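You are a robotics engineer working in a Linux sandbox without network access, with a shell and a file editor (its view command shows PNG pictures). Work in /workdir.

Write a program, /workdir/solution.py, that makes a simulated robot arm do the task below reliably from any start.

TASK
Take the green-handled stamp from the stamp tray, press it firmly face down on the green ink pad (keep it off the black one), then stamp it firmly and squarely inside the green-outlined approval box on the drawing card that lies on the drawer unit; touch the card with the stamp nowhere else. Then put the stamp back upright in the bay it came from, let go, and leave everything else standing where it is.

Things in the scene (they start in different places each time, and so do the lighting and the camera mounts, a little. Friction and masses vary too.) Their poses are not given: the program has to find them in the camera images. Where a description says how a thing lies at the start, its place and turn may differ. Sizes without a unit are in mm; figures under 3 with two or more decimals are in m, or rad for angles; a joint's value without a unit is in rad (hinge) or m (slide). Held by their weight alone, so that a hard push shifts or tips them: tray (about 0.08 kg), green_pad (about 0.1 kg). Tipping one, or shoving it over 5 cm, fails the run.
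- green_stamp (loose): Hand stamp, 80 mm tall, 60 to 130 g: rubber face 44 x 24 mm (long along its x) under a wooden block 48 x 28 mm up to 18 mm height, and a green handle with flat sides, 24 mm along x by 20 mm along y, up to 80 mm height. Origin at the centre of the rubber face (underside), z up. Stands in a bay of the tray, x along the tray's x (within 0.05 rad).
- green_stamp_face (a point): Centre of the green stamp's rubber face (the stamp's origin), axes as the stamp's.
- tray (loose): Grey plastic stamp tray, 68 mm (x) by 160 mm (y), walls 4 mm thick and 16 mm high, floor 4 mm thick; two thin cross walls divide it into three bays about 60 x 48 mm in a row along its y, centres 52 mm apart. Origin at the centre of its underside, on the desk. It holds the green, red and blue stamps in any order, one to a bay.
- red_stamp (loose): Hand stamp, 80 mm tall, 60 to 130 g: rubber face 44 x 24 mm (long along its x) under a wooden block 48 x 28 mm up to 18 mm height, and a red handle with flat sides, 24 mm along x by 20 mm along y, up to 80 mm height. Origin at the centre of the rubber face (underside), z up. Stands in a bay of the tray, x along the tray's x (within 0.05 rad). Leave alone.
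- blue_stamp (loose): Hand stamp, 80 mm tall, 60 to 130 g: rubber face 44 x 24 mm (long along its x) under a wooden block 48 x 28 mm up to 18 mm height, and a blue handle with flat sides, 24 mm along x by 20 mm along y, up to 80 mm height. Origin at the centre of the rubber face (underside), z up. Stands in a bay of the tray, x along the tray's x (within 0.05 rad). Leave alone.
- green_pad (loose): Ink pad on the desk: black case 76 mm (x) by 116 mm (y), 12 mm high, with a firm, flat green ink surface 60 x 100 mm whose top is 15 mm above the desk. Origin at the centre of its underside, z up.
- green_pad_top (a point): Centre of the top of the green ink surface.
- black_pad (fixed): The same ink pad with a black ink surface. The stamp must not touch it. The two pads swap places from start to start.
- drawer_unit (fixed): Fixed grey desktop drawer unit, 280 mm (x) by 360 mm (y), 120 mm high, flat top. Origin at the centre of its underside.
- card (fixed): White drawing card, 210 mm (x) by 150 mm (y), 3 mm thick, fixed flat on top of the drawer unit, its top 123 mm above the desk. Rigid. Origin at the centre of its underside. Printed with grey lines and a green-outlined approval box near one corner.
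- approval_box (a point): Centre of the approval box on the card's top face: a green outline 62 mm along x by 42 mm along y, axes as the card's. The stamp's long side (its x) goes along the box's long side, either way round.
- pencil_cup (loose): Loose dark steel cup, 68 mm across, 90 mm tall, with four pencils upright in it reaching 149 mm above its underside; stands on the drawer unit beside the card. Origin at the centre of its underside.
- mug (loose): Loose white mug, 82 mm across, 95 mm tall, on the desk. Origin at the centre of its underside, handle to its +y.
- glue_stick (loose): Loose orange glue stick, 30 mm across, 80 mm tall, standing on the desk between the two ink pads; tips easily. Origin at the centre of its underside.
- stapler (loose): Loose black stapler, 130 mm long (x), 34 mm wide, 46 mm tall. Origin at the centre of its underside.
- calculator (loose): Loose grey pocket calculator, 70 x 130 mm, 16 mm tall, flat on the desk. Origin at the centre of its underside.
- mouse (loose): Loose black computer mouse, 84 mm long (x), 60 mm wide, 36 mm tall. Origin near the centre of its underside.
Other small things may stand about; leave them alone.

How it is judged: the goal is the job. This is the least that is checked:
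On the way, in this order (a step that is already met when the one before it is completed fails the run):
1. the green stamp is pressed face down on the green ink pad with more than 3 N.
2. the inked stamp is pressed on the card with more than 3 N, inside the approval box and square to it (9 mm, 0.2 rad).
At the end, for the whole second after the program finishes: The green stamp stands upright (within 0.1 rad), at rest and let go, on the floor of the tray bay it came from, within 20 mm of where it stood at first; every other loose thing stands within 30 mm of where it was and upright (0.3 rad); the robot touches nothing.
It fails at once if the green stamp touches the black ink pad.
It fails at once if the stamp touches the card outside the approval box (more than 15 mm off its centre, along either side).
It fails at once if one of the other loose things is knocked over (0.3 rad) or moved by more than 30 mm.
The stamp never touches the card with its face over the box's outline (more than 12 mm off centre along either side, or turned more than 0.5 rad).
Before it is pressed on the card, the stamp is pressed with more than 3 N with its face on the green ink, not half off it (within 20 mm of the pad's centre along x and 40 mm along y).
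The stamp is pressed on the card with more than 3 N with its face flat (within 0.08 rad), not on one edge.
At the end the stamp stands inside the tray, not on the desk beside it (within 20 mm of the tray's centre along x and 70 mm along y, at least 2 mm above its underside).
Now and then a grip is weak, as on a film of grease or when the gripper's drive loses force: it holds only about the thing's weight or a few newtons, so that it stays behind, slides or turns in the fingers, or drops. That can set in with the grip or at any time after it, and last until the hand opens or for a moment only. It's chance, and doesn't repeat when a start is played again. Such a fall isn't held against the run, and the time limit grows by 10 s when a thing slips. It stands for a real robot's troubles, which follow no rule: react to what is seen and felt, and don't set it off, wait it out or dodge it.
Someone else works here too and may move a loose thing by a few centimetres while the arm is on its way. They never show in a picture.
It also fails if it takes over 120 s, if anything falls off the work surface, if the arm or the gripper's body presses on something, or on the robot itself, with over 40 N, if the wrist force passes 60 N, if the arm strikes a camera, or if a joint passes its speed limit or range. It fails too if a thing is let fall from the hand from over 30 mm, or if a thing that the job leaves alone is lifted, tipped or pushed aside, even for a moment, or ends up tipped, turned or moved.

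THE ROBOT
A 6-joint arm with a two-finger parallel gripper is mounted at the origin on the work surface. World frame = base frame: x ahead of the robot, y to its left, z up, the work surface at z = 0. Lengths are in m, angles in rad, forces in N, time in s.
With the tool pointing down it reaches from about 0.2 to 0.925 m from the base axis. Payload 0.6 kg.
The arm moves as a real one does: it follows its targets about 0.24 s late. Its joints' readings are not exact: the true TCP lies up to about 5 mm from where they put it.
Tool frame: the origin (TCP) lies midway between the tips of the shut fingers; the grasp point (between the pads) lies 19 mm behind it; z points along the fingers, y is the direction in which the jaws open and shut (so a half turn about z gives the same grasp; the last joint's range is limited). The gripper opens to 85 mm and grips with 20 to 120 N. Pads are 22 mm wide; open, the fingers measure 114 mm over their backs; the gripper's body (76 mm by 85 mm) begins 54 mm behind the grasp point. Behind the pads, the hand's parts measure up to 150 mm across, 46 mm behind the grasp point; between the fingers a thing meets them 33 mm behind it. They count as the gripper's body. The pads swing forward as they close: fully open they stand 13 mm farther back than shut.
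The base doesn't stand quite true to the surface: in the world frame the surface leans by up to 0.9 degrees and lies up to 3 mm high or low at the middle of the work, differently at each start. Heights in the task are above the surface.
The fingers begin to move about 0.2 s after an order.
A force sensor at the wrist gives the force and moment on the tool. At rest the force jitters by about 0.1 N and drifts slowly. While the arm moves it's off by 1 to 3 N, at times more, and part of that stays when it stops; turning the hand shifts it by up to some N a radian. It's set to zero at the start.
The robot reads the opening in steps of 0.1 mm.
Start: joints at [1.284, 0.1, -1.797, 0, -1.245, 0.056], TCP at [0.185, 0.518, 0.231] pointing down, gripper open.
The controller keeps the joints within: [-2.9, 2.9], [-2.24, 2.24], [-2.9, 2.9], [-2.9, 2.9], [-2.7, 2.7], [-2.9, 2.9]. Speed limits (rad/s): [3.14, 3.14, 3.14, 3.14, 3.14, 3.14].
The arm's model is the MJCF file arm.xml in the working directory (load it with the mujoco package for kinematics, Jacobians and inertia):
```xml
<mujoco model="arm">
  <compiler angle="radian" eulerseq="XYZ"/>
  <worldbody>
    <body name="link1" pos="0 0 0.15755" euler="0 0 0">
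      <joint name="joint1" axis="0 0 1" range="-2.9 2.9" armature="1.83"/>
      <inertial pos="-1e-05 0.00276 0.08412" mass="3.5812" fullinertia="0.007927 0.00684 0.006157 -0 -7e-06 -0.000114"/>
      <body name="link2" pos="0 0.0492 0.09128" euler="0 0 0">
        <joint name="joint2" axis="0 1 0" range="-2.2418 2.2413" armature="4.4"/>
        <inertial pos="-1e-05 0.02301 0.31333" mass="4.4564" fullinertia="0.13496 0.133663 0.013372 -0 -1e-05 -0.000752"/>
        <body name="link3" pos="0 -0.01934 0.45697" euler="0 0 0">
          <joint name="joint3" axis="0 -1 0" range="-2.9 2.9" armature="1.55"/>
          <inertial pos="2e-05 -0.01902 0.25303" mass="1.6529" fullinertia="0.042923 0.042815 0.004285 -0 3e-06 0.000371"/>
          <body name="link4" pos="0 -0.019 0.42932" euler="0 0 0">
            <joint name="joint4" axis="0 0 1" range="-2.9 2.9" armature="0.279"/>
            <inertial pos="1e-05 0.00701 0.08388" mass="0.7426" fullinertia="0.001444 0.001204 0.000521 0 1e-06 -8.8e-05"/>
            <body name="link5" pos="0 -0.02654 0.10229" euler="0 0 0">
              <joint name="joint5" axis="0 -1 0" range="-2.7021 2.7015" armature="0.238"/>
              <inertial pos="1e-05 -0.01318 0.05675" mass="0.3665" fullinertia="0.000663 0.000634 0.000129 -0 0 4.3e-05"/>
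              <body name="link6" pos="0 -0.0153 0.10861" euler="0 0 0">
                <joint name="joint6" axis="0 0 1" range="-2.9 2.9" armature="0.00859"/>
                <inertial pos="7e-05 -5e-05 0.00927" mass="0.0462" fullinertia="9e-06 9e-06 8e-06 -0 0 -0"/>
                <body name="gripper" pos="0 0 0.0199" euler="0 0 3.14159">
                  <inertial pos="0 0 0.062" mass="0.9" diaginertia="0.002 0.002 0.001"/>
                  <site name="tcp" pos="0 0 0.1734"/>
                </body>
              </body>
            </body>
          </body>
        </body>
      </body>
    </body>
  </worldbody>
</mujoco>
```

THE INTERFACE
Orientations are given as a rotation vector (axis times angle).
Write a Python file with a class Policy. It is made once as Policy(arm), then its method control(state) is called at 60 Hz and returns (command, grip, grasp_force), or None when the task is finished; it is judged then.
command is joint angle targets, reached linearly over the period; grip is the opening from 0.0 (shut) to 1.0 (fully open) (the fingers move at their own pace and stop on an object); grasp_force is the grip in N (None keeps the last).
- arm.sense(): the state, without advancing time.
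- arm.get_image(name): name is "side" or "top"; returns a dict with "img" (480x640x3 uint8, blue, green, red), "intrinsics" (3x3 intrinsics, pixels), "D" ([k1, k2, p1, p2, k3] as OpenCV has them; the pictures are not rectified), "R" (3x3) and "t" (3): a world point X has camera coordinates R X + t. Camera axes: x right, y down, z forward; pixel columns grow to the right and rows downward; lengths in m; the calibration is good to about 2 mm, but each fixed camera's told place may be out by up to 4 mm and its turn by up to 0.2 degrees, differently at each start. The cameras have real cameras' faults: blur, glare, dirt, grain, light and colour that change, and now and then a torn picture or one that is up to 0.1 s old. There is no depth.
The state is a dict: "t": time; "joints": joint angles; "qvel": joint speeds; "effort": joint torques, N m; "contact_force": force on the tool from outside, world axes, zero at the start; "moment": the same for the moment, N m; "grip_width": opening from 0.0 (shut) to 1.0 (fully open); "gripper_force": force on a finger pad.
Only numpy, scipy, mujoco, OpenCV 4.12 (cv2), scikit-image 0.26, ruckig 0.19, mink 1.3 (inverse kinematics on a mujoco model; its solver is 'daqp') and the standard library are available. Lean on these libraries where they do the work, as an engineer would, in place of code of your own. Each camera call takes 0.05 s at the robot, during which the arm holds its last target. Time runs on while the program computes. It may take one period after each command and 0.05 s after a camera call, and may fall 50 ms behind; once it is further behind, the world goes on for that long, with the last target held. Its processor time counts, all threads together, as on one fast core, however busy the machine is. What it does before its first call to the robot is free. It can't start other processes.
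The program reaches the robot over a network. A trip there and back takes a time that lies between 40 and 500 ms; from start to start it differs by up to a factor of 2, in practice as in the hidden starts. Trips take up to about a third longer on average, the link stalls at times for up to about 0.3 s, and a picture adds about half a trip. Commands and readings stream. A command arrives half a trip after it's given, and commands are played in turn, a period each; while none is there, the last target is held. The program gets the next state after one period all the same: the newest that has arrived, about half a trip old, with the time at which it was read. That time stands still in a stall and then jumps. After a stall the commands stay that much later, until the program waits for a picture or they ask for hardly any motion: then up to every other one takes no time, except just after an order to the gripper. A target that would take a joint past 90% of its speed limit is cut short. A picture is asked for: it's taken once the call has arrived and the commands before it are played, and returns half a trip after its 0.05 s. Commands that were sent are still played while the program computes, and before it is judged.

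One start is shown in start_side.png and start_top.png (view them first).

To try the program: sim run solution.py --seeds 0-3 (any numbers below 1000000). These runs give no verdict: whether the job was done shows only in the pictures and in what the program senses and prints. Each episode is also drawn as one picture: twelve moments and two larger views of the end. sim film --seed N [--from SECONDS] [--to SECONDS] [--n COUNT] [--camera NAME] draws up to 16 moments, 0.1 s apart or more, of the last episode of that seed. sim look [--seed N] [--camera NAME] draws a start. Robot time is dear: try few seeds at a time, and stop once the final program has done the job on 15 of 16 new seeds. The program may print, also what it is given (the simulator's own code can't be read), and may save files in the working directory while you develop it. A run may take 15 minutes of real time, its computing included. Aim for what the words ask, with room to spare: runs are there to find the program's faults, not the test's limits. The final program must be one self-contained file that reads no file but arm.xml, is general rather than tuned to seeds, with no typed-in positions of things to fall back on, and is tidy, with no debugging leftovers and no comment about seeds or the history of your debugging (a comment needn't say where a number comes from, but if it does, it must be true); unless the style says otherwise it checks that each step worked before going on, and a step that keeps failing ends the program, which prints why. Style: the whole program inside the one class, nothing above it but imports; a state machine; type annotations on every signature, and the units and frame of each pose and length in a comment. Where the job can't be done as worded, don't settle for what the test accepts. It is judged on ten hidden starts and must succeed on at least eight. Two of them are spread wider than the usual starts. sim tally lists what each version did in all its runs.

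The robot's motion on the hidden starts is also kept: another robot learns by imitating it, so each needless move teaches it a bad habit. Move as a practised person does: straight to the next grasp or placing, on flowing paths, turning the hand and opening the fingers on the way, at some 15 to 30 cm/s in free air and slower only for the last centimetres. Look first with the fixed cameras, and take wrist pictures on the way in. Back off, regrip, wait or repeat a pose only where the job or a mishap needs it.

View /workdir/start_side.png

View /workdir/start_top.png

```bash
cd /workdir; ls -la; cat arm.xml | head -5; sim --help; sim run --help; sim look --help; sim film --help; nproc; python -V
```

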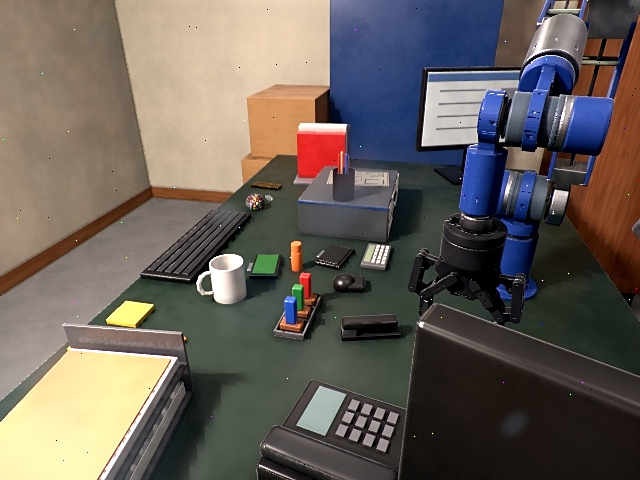

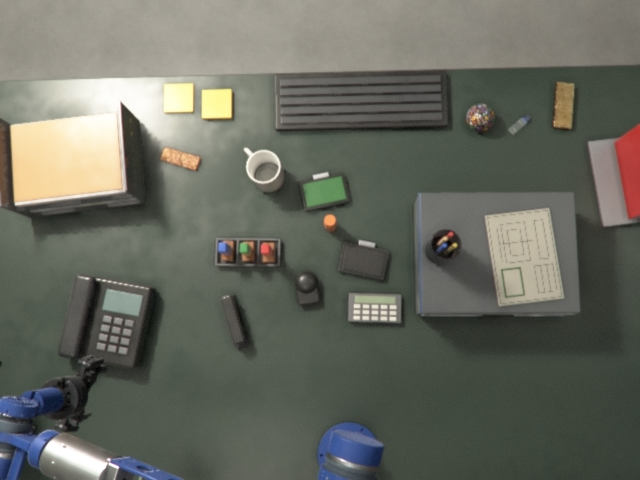

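```text
total 812
drwxr-xr-x  3 agent agent   4096 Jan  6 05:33 .
drwxr-xr-x 23 root  root    4096 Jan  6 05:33 ..
-rw-r--r--  1 agent agent   2065 Jan  1  1970 arm.xml
drwxr-xr-x  2 agent agent   4096 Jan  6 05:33 pics
-rw-r--r--  1 agent agent 451737 Jan  1  1970 start_side.png
-rw-r--r--  1 agent agent 357917 Jan  1  1970 start_top.png
<mujoco model="arm">
  <compiler angle="radian" eulerseq="XYZ"/>
  <worldbody>
    <body name="link1" pos="0 0 0.15755" euler="0 0 0">
      <joint name="joint1" axis="0 0 1" range="-2.9 2.9" armature="1.83"/>
usage: sim [-h] {run,look,film,tally} ...

positional arguments:
  {run,look,film,tally}

options:
  -h, --help            show this help message and exit
usage: sim run [-h] [--seeds SEEDS] [--film] program

positional arguments:
  program

options:
  -h, --help     show this help message and exit
  --seeds SEEDS
  --film
usage: sim look [-h] [--seed SEED] [--camera CAMERA]

options:
  -h, --help       show this help message and exit
  --seed SEED
  --camera CAMERA
usage: sim film [-h] [--seed SEED] [--from START] [--to STOP] [--n N]
                [--camera CAMERA]

options:
  -h, --help       show this help message and exit
  --seed SEED
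  --from START
  --to STOP
  --n N
  --camera CAMERA
4
Python 3.13.15
```

```bash
cd /workdir; for s in 0 1; do sim look --seed $s; done; sim look --seed 2 --camera top; ls -la pics
mkdir -p data
cat > cap.py <<'E'
import numpy as np, pickle, time, os
class Policy:
    def __init__(s, arm):
        s.arm=arm; s.n=0
    def control(s, st):
        if s.n==0:
            print(st); s.q=np.array(st['joints'])
            d={}
            for nm in ['top','side']*3:
                d.setdefault(nm,[]).append(s.arm.get_image(nm)); print(s.arm.sense()['t'])
            for nm in d: print({k:v for k,v in d[nm][0].items() if k!='img'})
            pickle.dump(d,open('data/cap_%d.pkl'%time.time_ns(),'wb'))
        s.n+=1
        if s.n>3: return None
        return s.q,1.0,None
E
sim run cap.py --seeds 0-1; ls data pics
```

```text
picture: /workdir/pics/look_1.png
picture: /workdir/pics/look_2.png
picture: /workdir/pics/look_3.png
total 1288
drwxr-xr-x 2 agent agent   4096 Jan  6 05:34 .
drwxr-xr-x 3 agent agent   4096 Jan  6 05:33 ..
-rw-r--r-- 1 agent agent 453272 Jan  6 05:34 look_1.png
-rw-r--r-- 1 agent agent 383713 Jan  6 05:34 look_2.png
-rw-r--r-- 1 agent agent 469014 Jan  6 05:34 look_3.png
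seed 0: ran (4.12 s)
  peaks (forces smoothed over 0.04 s; joint_speed as a share of its limit): {'wrist_N': 0.03, 'joint_speed': 0.0}
  printed:
    {'t': 0.0, 'joints': array([ 1.28438513e+00,  9.98040957e-02, -1.79839425e+00,  6.89031173e-05,
           -1.24473404e+00,  5.63586502e-02]), 'qvel': array([ 0.00043025, -0.00024261, -0.00113602, -0.00082453, -0.00032814,
           -0.00039724]), 'effort': array([-1.48501266e-02, -1.91643693e+01,  1.39303702e+01, -4.56870616e-01,
           -6.87069971e-03,  3.96110597e-03]), 'contact_force': array([0., 0., 0.]), 'moment': array([-3.17251912e-05, -4.46383576e-04,  2.70022067e-04]), 'gripper_force': 0.0, 'grip_width': 1.0000585480093676}
    0.2667
    0.7667
    1.1833
    1.6333
    2.0333
    2.5167
    {'intrinsics': array([[603.46666667,   0.        , 337.5       ],
           [  0.        , 603.46666667, 254.56666667],
           [  0.        ,   0.        ,   1.        ]]), 'D': array([-0.0103,  0.    ,  0.    ,  0.    ,  0.    ]), 'R': array([[-0.00591251, -0.99995886, -0.0068788 ],
           [-0.99219558,  0.00672312, -0.12450992],
           [ 0.12455105,  0.00608895, -0.99219452]]), 't': array([0.00809395, 0.46678398, 1.42067517])}
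    {'intrinsics': array([[431.4       ,   0.        , 329.14666667],
           [  0.        , 430.93333333, 240.1       ],
           [  0.        ,   0.        ,   1.        ]]), 'D': array([-5.457e-02,  6.415e-02,  2.800e-04, -1.000e-05, -2.073e-02]), 'R': array([[-0.98186502, -0.1889606 ,  0.01532884],
           [-0.10030383,  0.44917264, -0.88779676],
           [ 0.16087331, -0.87323412, -0.45998037]]), 't': array([0.45193745, 0.13083226, 1.12392629])}
seed 1: ran (3.28 s)
  peaks (forces smoothed over 0.04 s; joint_speed as a share of its limit): {'wrist_N': 0.02, 'joint_speed': 0.0}
  printed:
    {'t': 0.0, 'joints': array([ 1.28441445e+00,  9.98232323e-02, -1.79842826e+00,  5.62306025e-05,
           -1.24473775e+00,  5.64098253e-02]), 'qvel': array([-2.14912556e-04, -5.23943675e-05, -2.35004636e-04,  1.66655795e-04,
           -1.48815809e-04,  8.25066604e-04]), 'effort': array([-2.05651630e-01, -1.88856992e+01,  1.40146200e+01, -4.74819202e-01,
            2.74074151e-02,  9.22313250e-03]), 'contact_force': array([0., 0., 0.]), 'moment': array([0.00517384, 0.00344903, 0.00194956]), 'gripper_force': 0.0, 'grip_width': 1.0000585480093676}
    0.2167
    0.5333
    0.825
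    1.1583
    1.45
    1.7667
    {'intrinsics': array([[603.46666667,   0.        , 337.5       ],
           [  0.        , 603.46666667, 254.56666667],
           [  0.        ,   0.        ,   1.        ]]), 'D': array([-0.0103,  0.    ,  0.    ,  0.    ,  0.    ]), 'R': array([[-2.01244795e-02, -9.99795969e-01, -1.73968503e-03],
           [-9.92608028e-01,  2.01880331e-02, -1.19673498e-01],
           [ 1.19684201e-01, -6.81541523e-04, -9.92811778e-01]]), 't': array([0.02801182, 0.4650845 , 1.44448256])}
    {'intrinsics': array([[431.4       ,   0.        , 329.14666667],
           [  0.        , 430.93333333, 240.1       ],
           [  0.        ,   0.        ,   1.        ]]), 'D': array([-5.457e-02,  6.415e-02,  2.800e-04, -1.000e-05, -2.073e-02]), 'R': array([[-0.98599525, -0.16658677, -0.00788745],
           [-0.07016877,  0.4572911 , -0.88654453],
           [ 0.15129345, -0.87357524, -0.46257604]]), 't': array([0.45554438, 0.10862884, 1.14714606])}
seed 0 drawn, picture: /workdir/pics/film_2_0.png
seed 1 drawn, picture: /workdir/pics/film_2_1.png
2 run
data:
cap_1799213655396832274.pkl
cap_1799213655586981550.pkl

pics:
film_2_0.png
film_2_1.png
look_1.png
look_2.png
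look_3.png
```

View /workdir/pics/film_2_0.png

View /workdir/pics/look_2.png

View /workdir/pics/look_3.png

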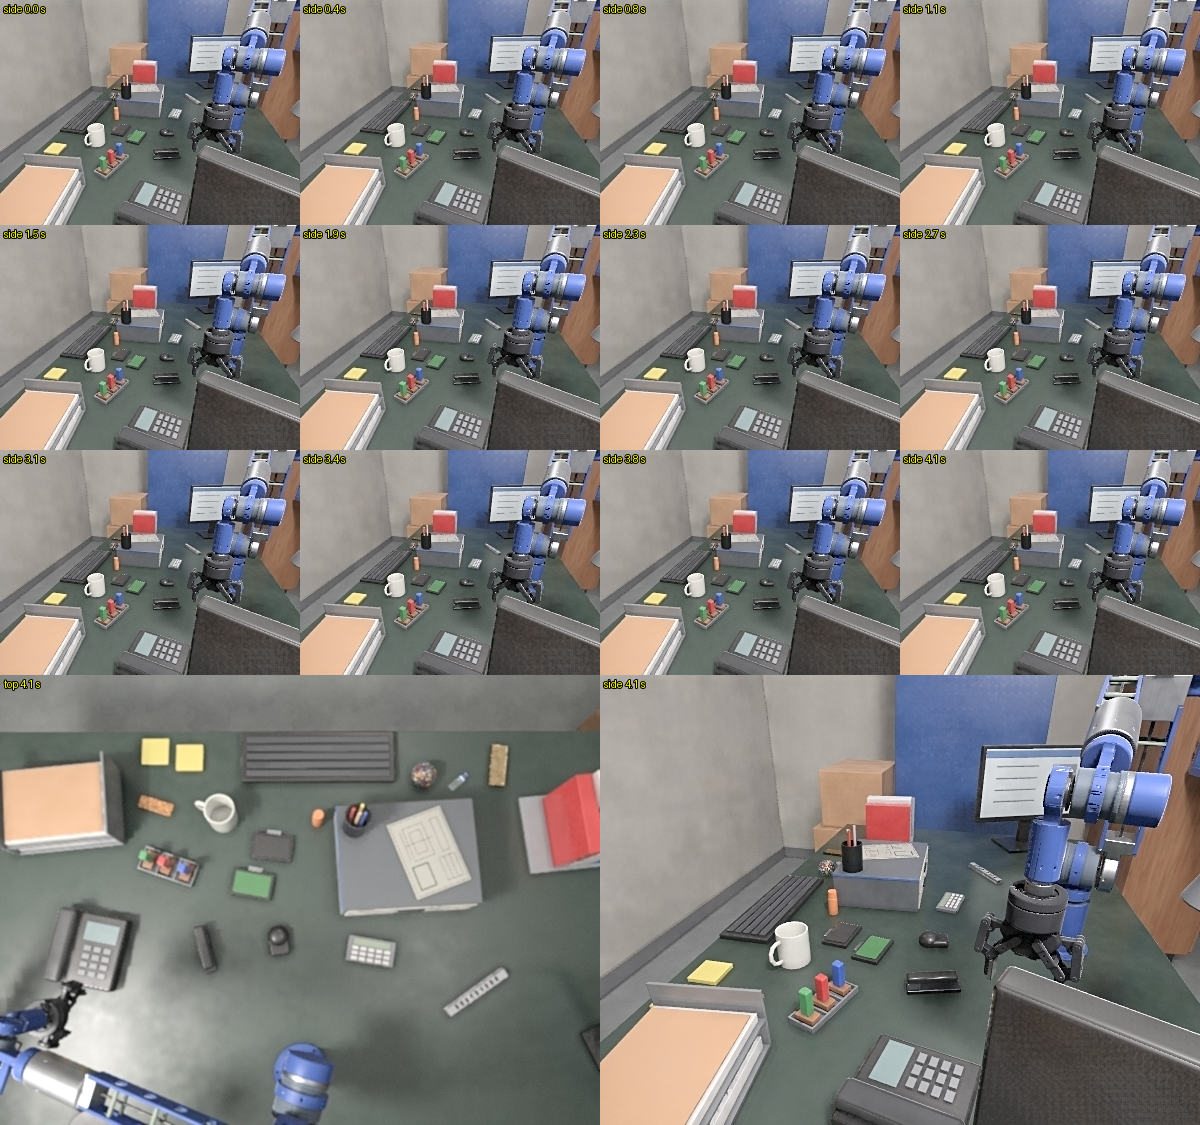

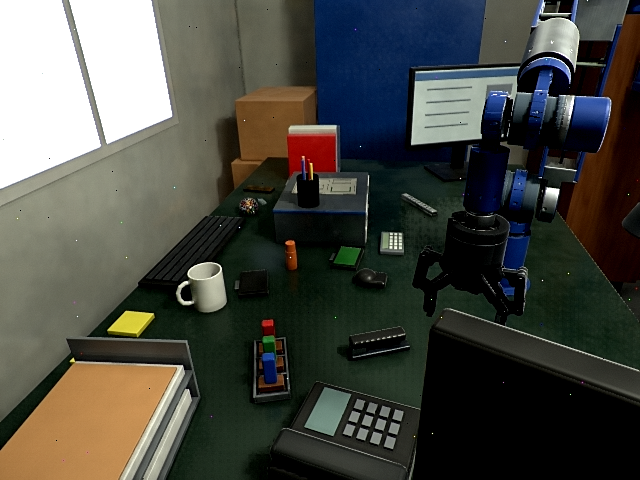

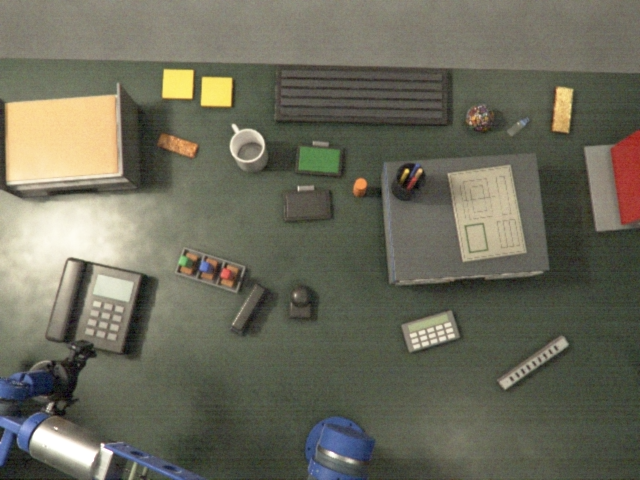

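```bash
cd /workdir; cat > z.py <<'E'
import pickle,glob,cv2,numpy as np
fs=sorted(glob.glob('data/cap_*.pkl'))
rows=[]
for f in fs:
    d=pickle.load(open(f,'rb'))
    for nm in d: 
        c=d[nm][0]; print(nm,-c['R'].T@c['t'])
    t=d['top'][0]['img']; s=d['side'][0]['img']
    rows.append((t,s))
t,s=rows[0]
def cr(im,x,y,w=100,h=75): return cv2.resize(im[y-h//2:y-h//2+h,x-w//2:x-w//2+w],None,fx=6,fy=6,interpolation=cv2.INTER_CUBIC)
cv2.imwrite('a.png',np.hstack([rows[0][0],rows[1][0]]))
st=cv2.imread('start_top.png'); ss=cv2.imread('start_side.png');l=cv2.imread('pics/look_2.png')
cv2.imwrite('b.png',np.vstack([np.hstack([cr(st,248,252),cr(ss,298,305)]),np.hstack([cr(st,520,275),cr(l,270,360,100,75)]),np.hstack([cr(st,325,195),cr(ss,360,185)])]))
E
python z.py
```

View /workdir/a.png

View /workdir/b.png

```text
top [ 0.28624228 -0.00369505  1.46776103]
side [0.2760548  1.00808289 0.62620882]
top [0.28932859 0.01960143 1.48980632]
side [0.28323127 1.02833106 0.63053966]
```

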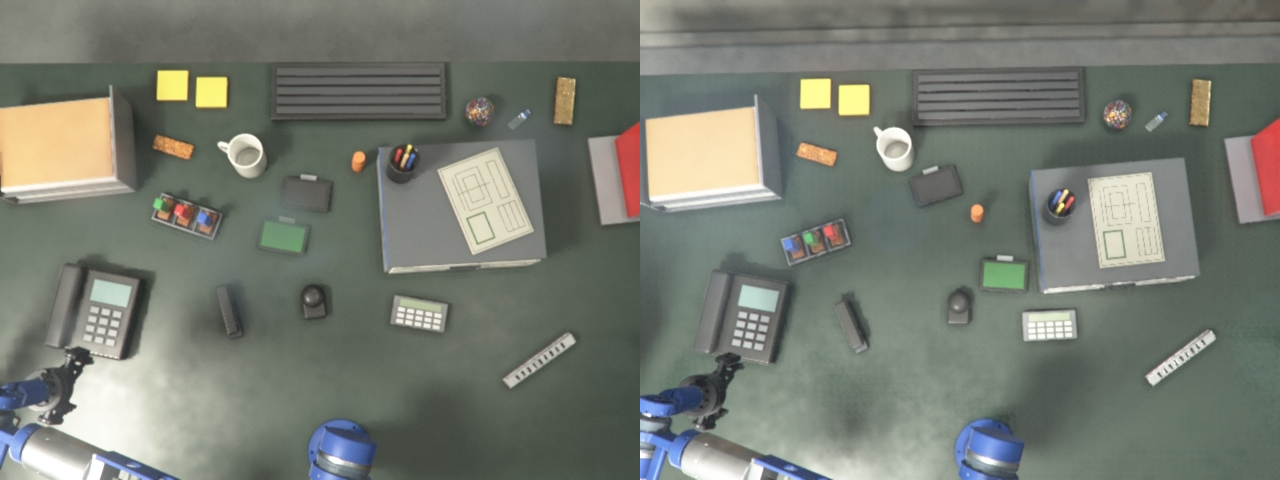

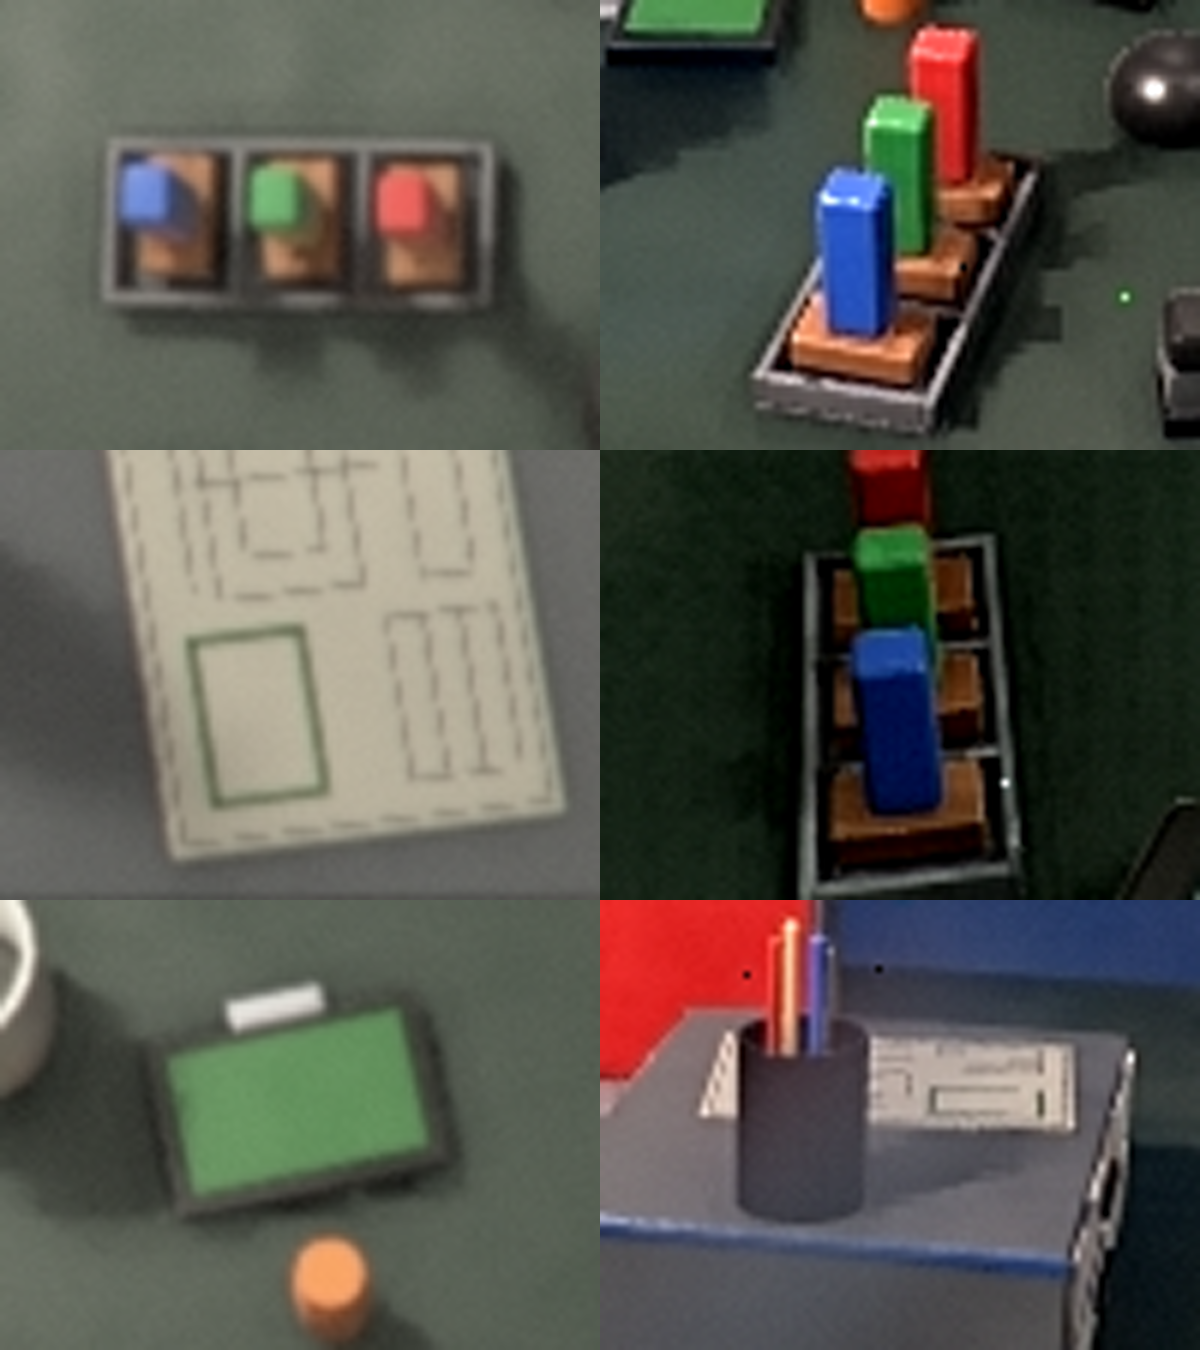

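```bash
cd /workdir; mkdir -p looks; time (for s in $(seq 100 135); do for c in top side; do p=$(sim look --seed $s --camera $c | awk '{print $2}'); mv $p looks/${c}_$s.png; done; done); ls looks | wc -l
python - <<'E'
import cv2,numpy as np
ims=[cv2.imread(f'/workdir/looks/top_{s}.png')[90:370,120:600] for s in range(100,124)]
cv2.imwrite('/workdir/a.png',np.vstack([np.hstack(ims[i:i+4]) for i in range(0,24,4)]))
ims=[cv2.imread(f'/workdir/looks/side_{s}.png')[130:410,130:450] for s in range(100,130)]
cv2.imwrite('/workdir/b.png',np.vstack([np.hstack(ims[i:i+6]) for i in range(0,30,6)]))
E
```

View /workdir/a.png

View /workdir/b.png

```text
72

real	1m37.052s
user	0m1.811s
sys	0m0.515s
```

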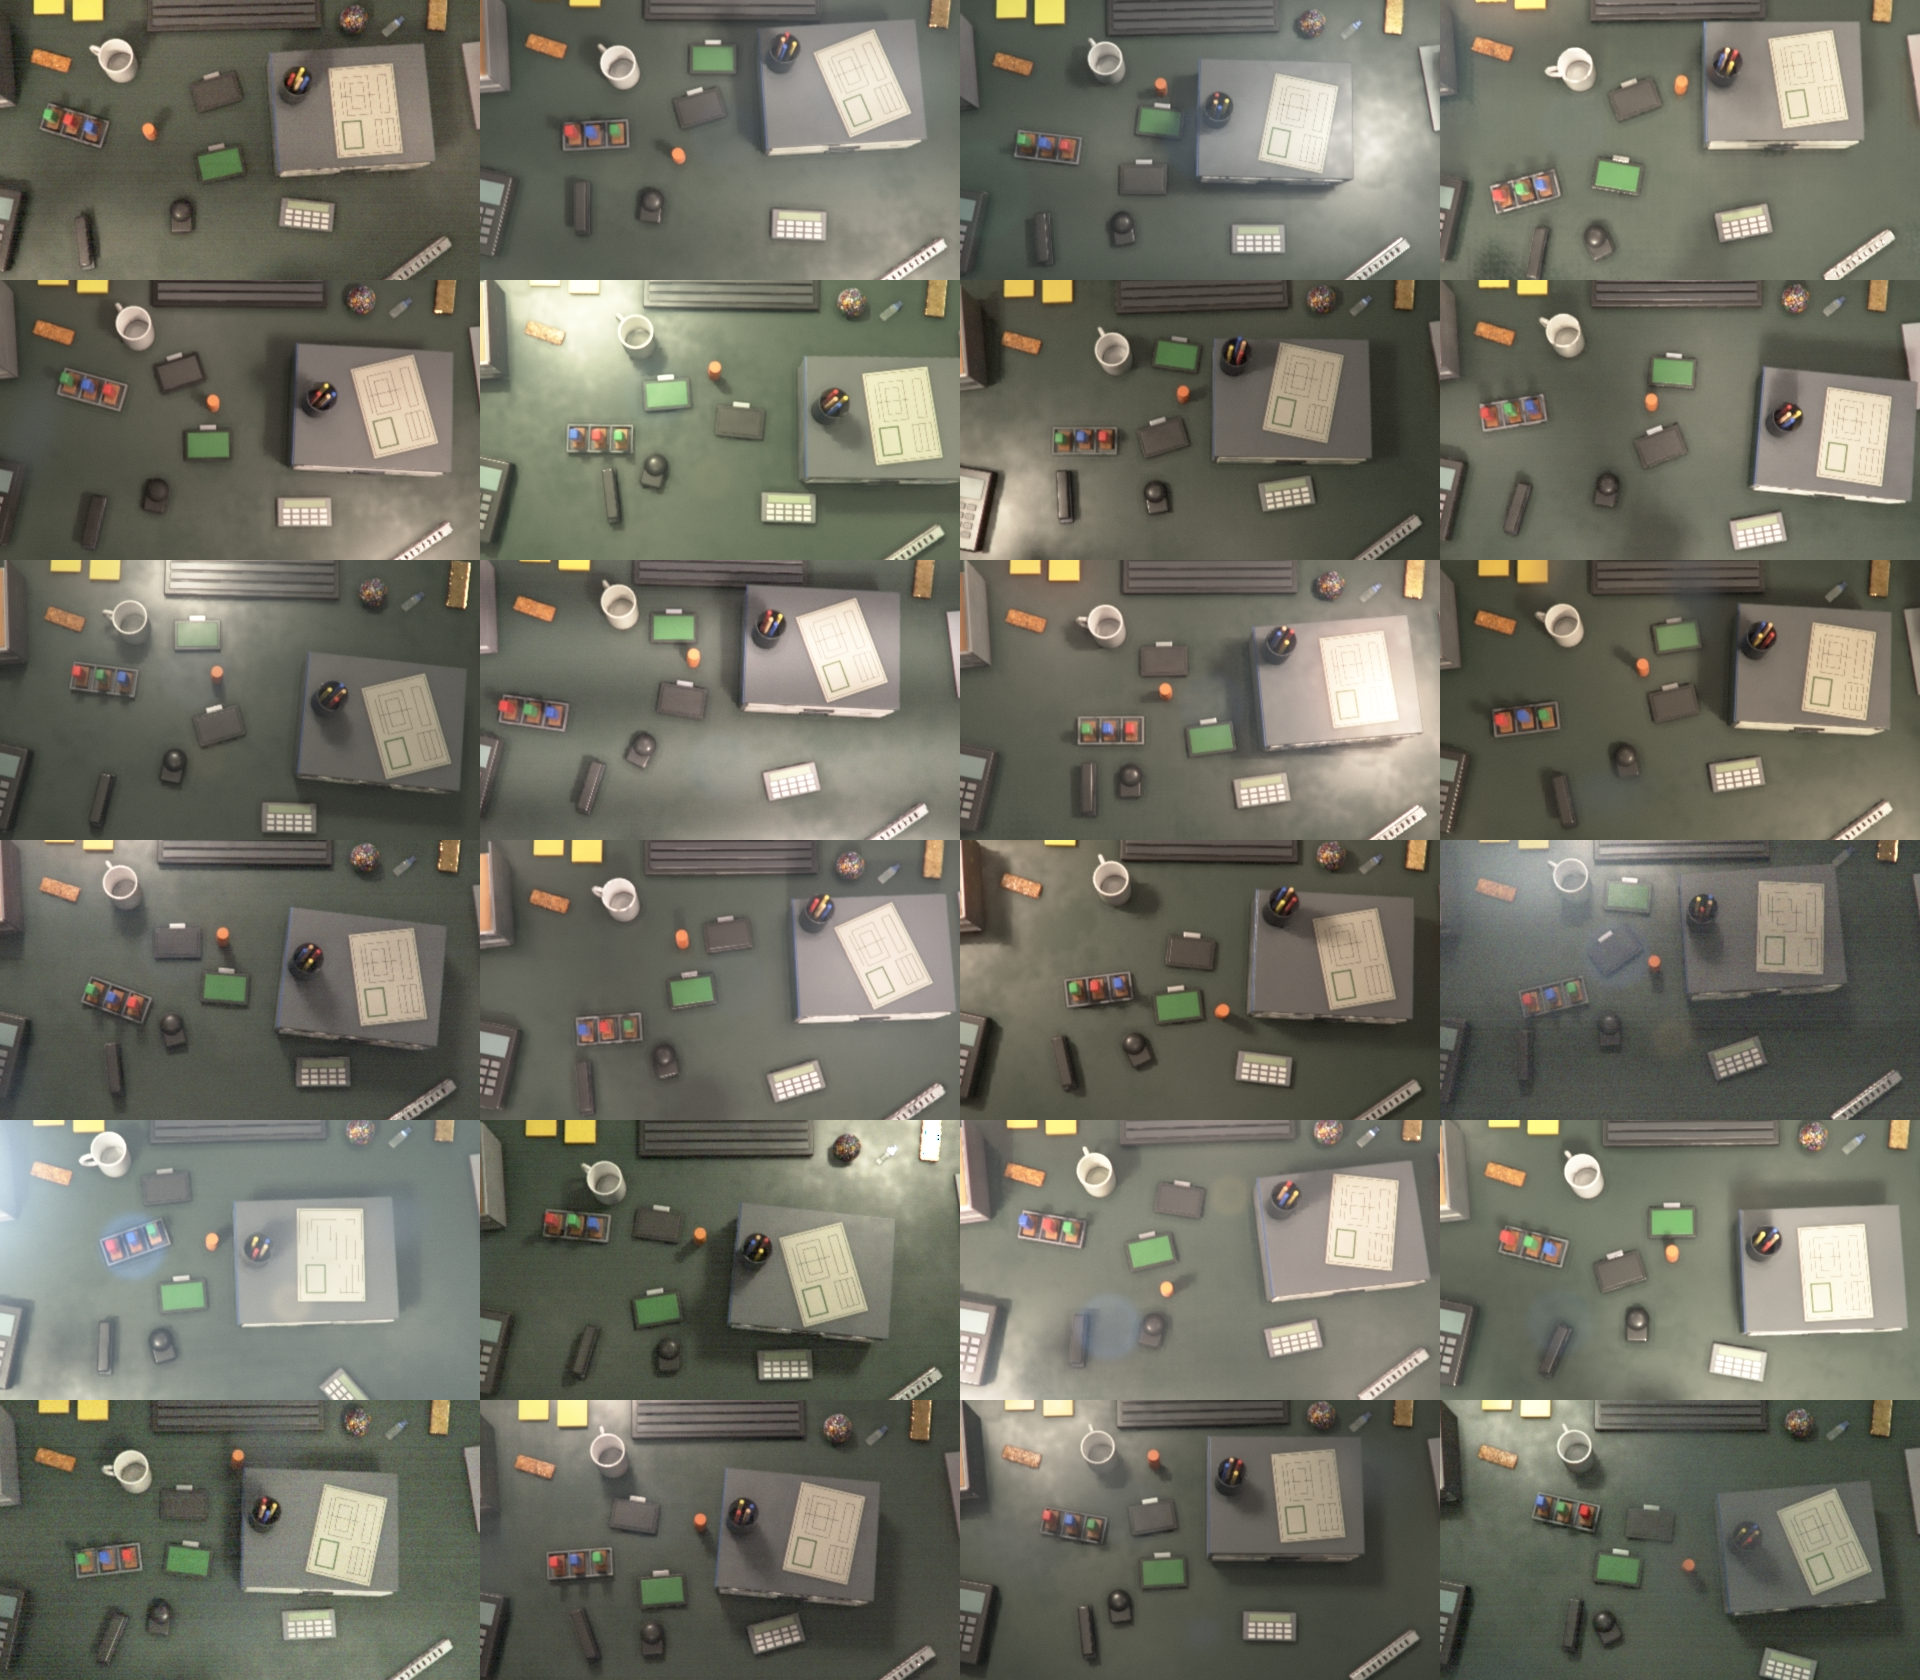

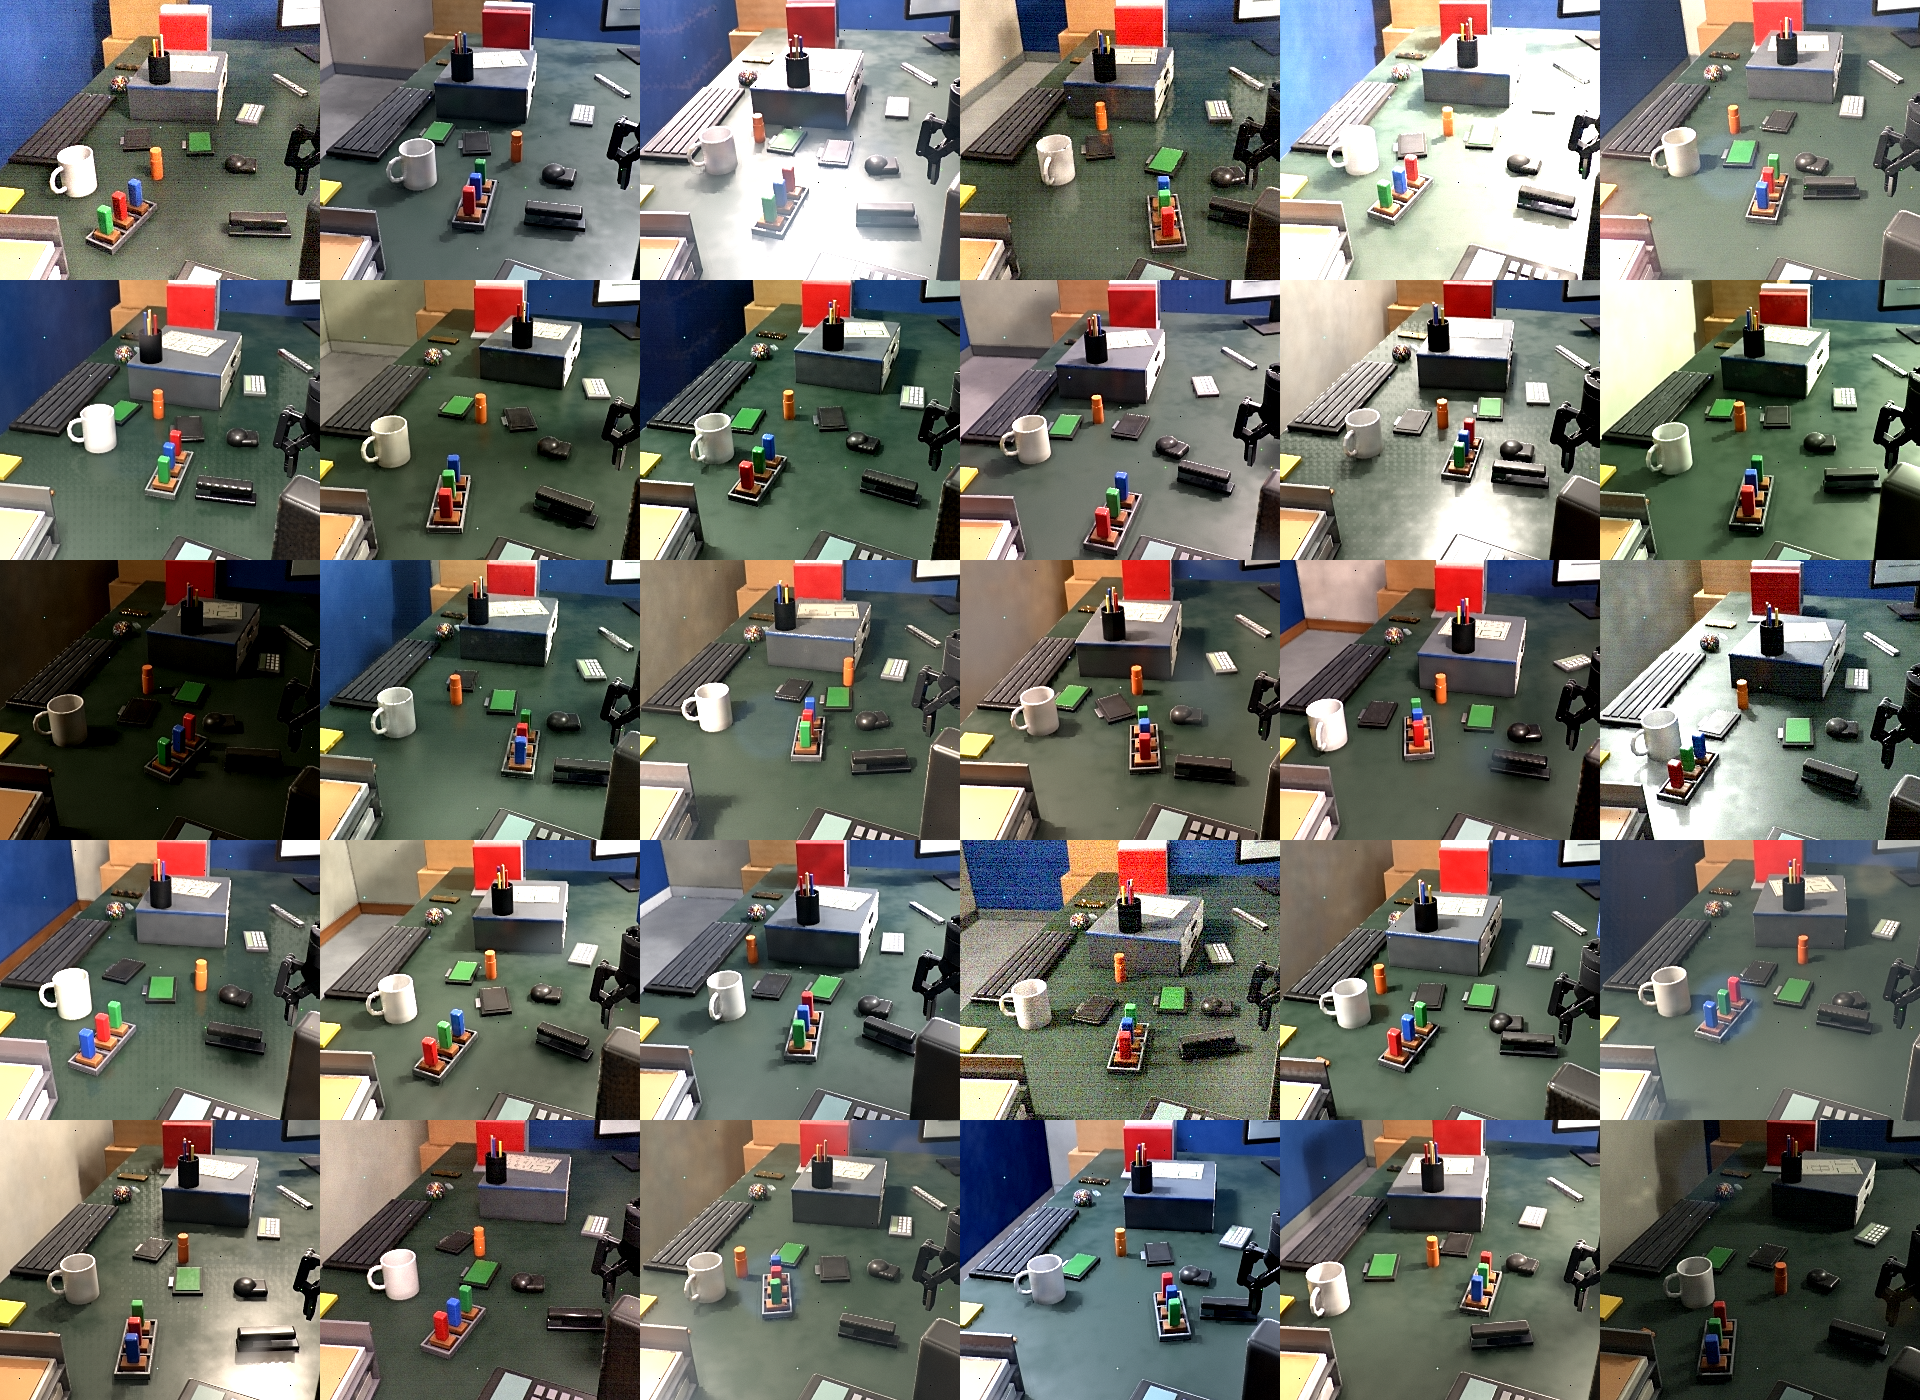

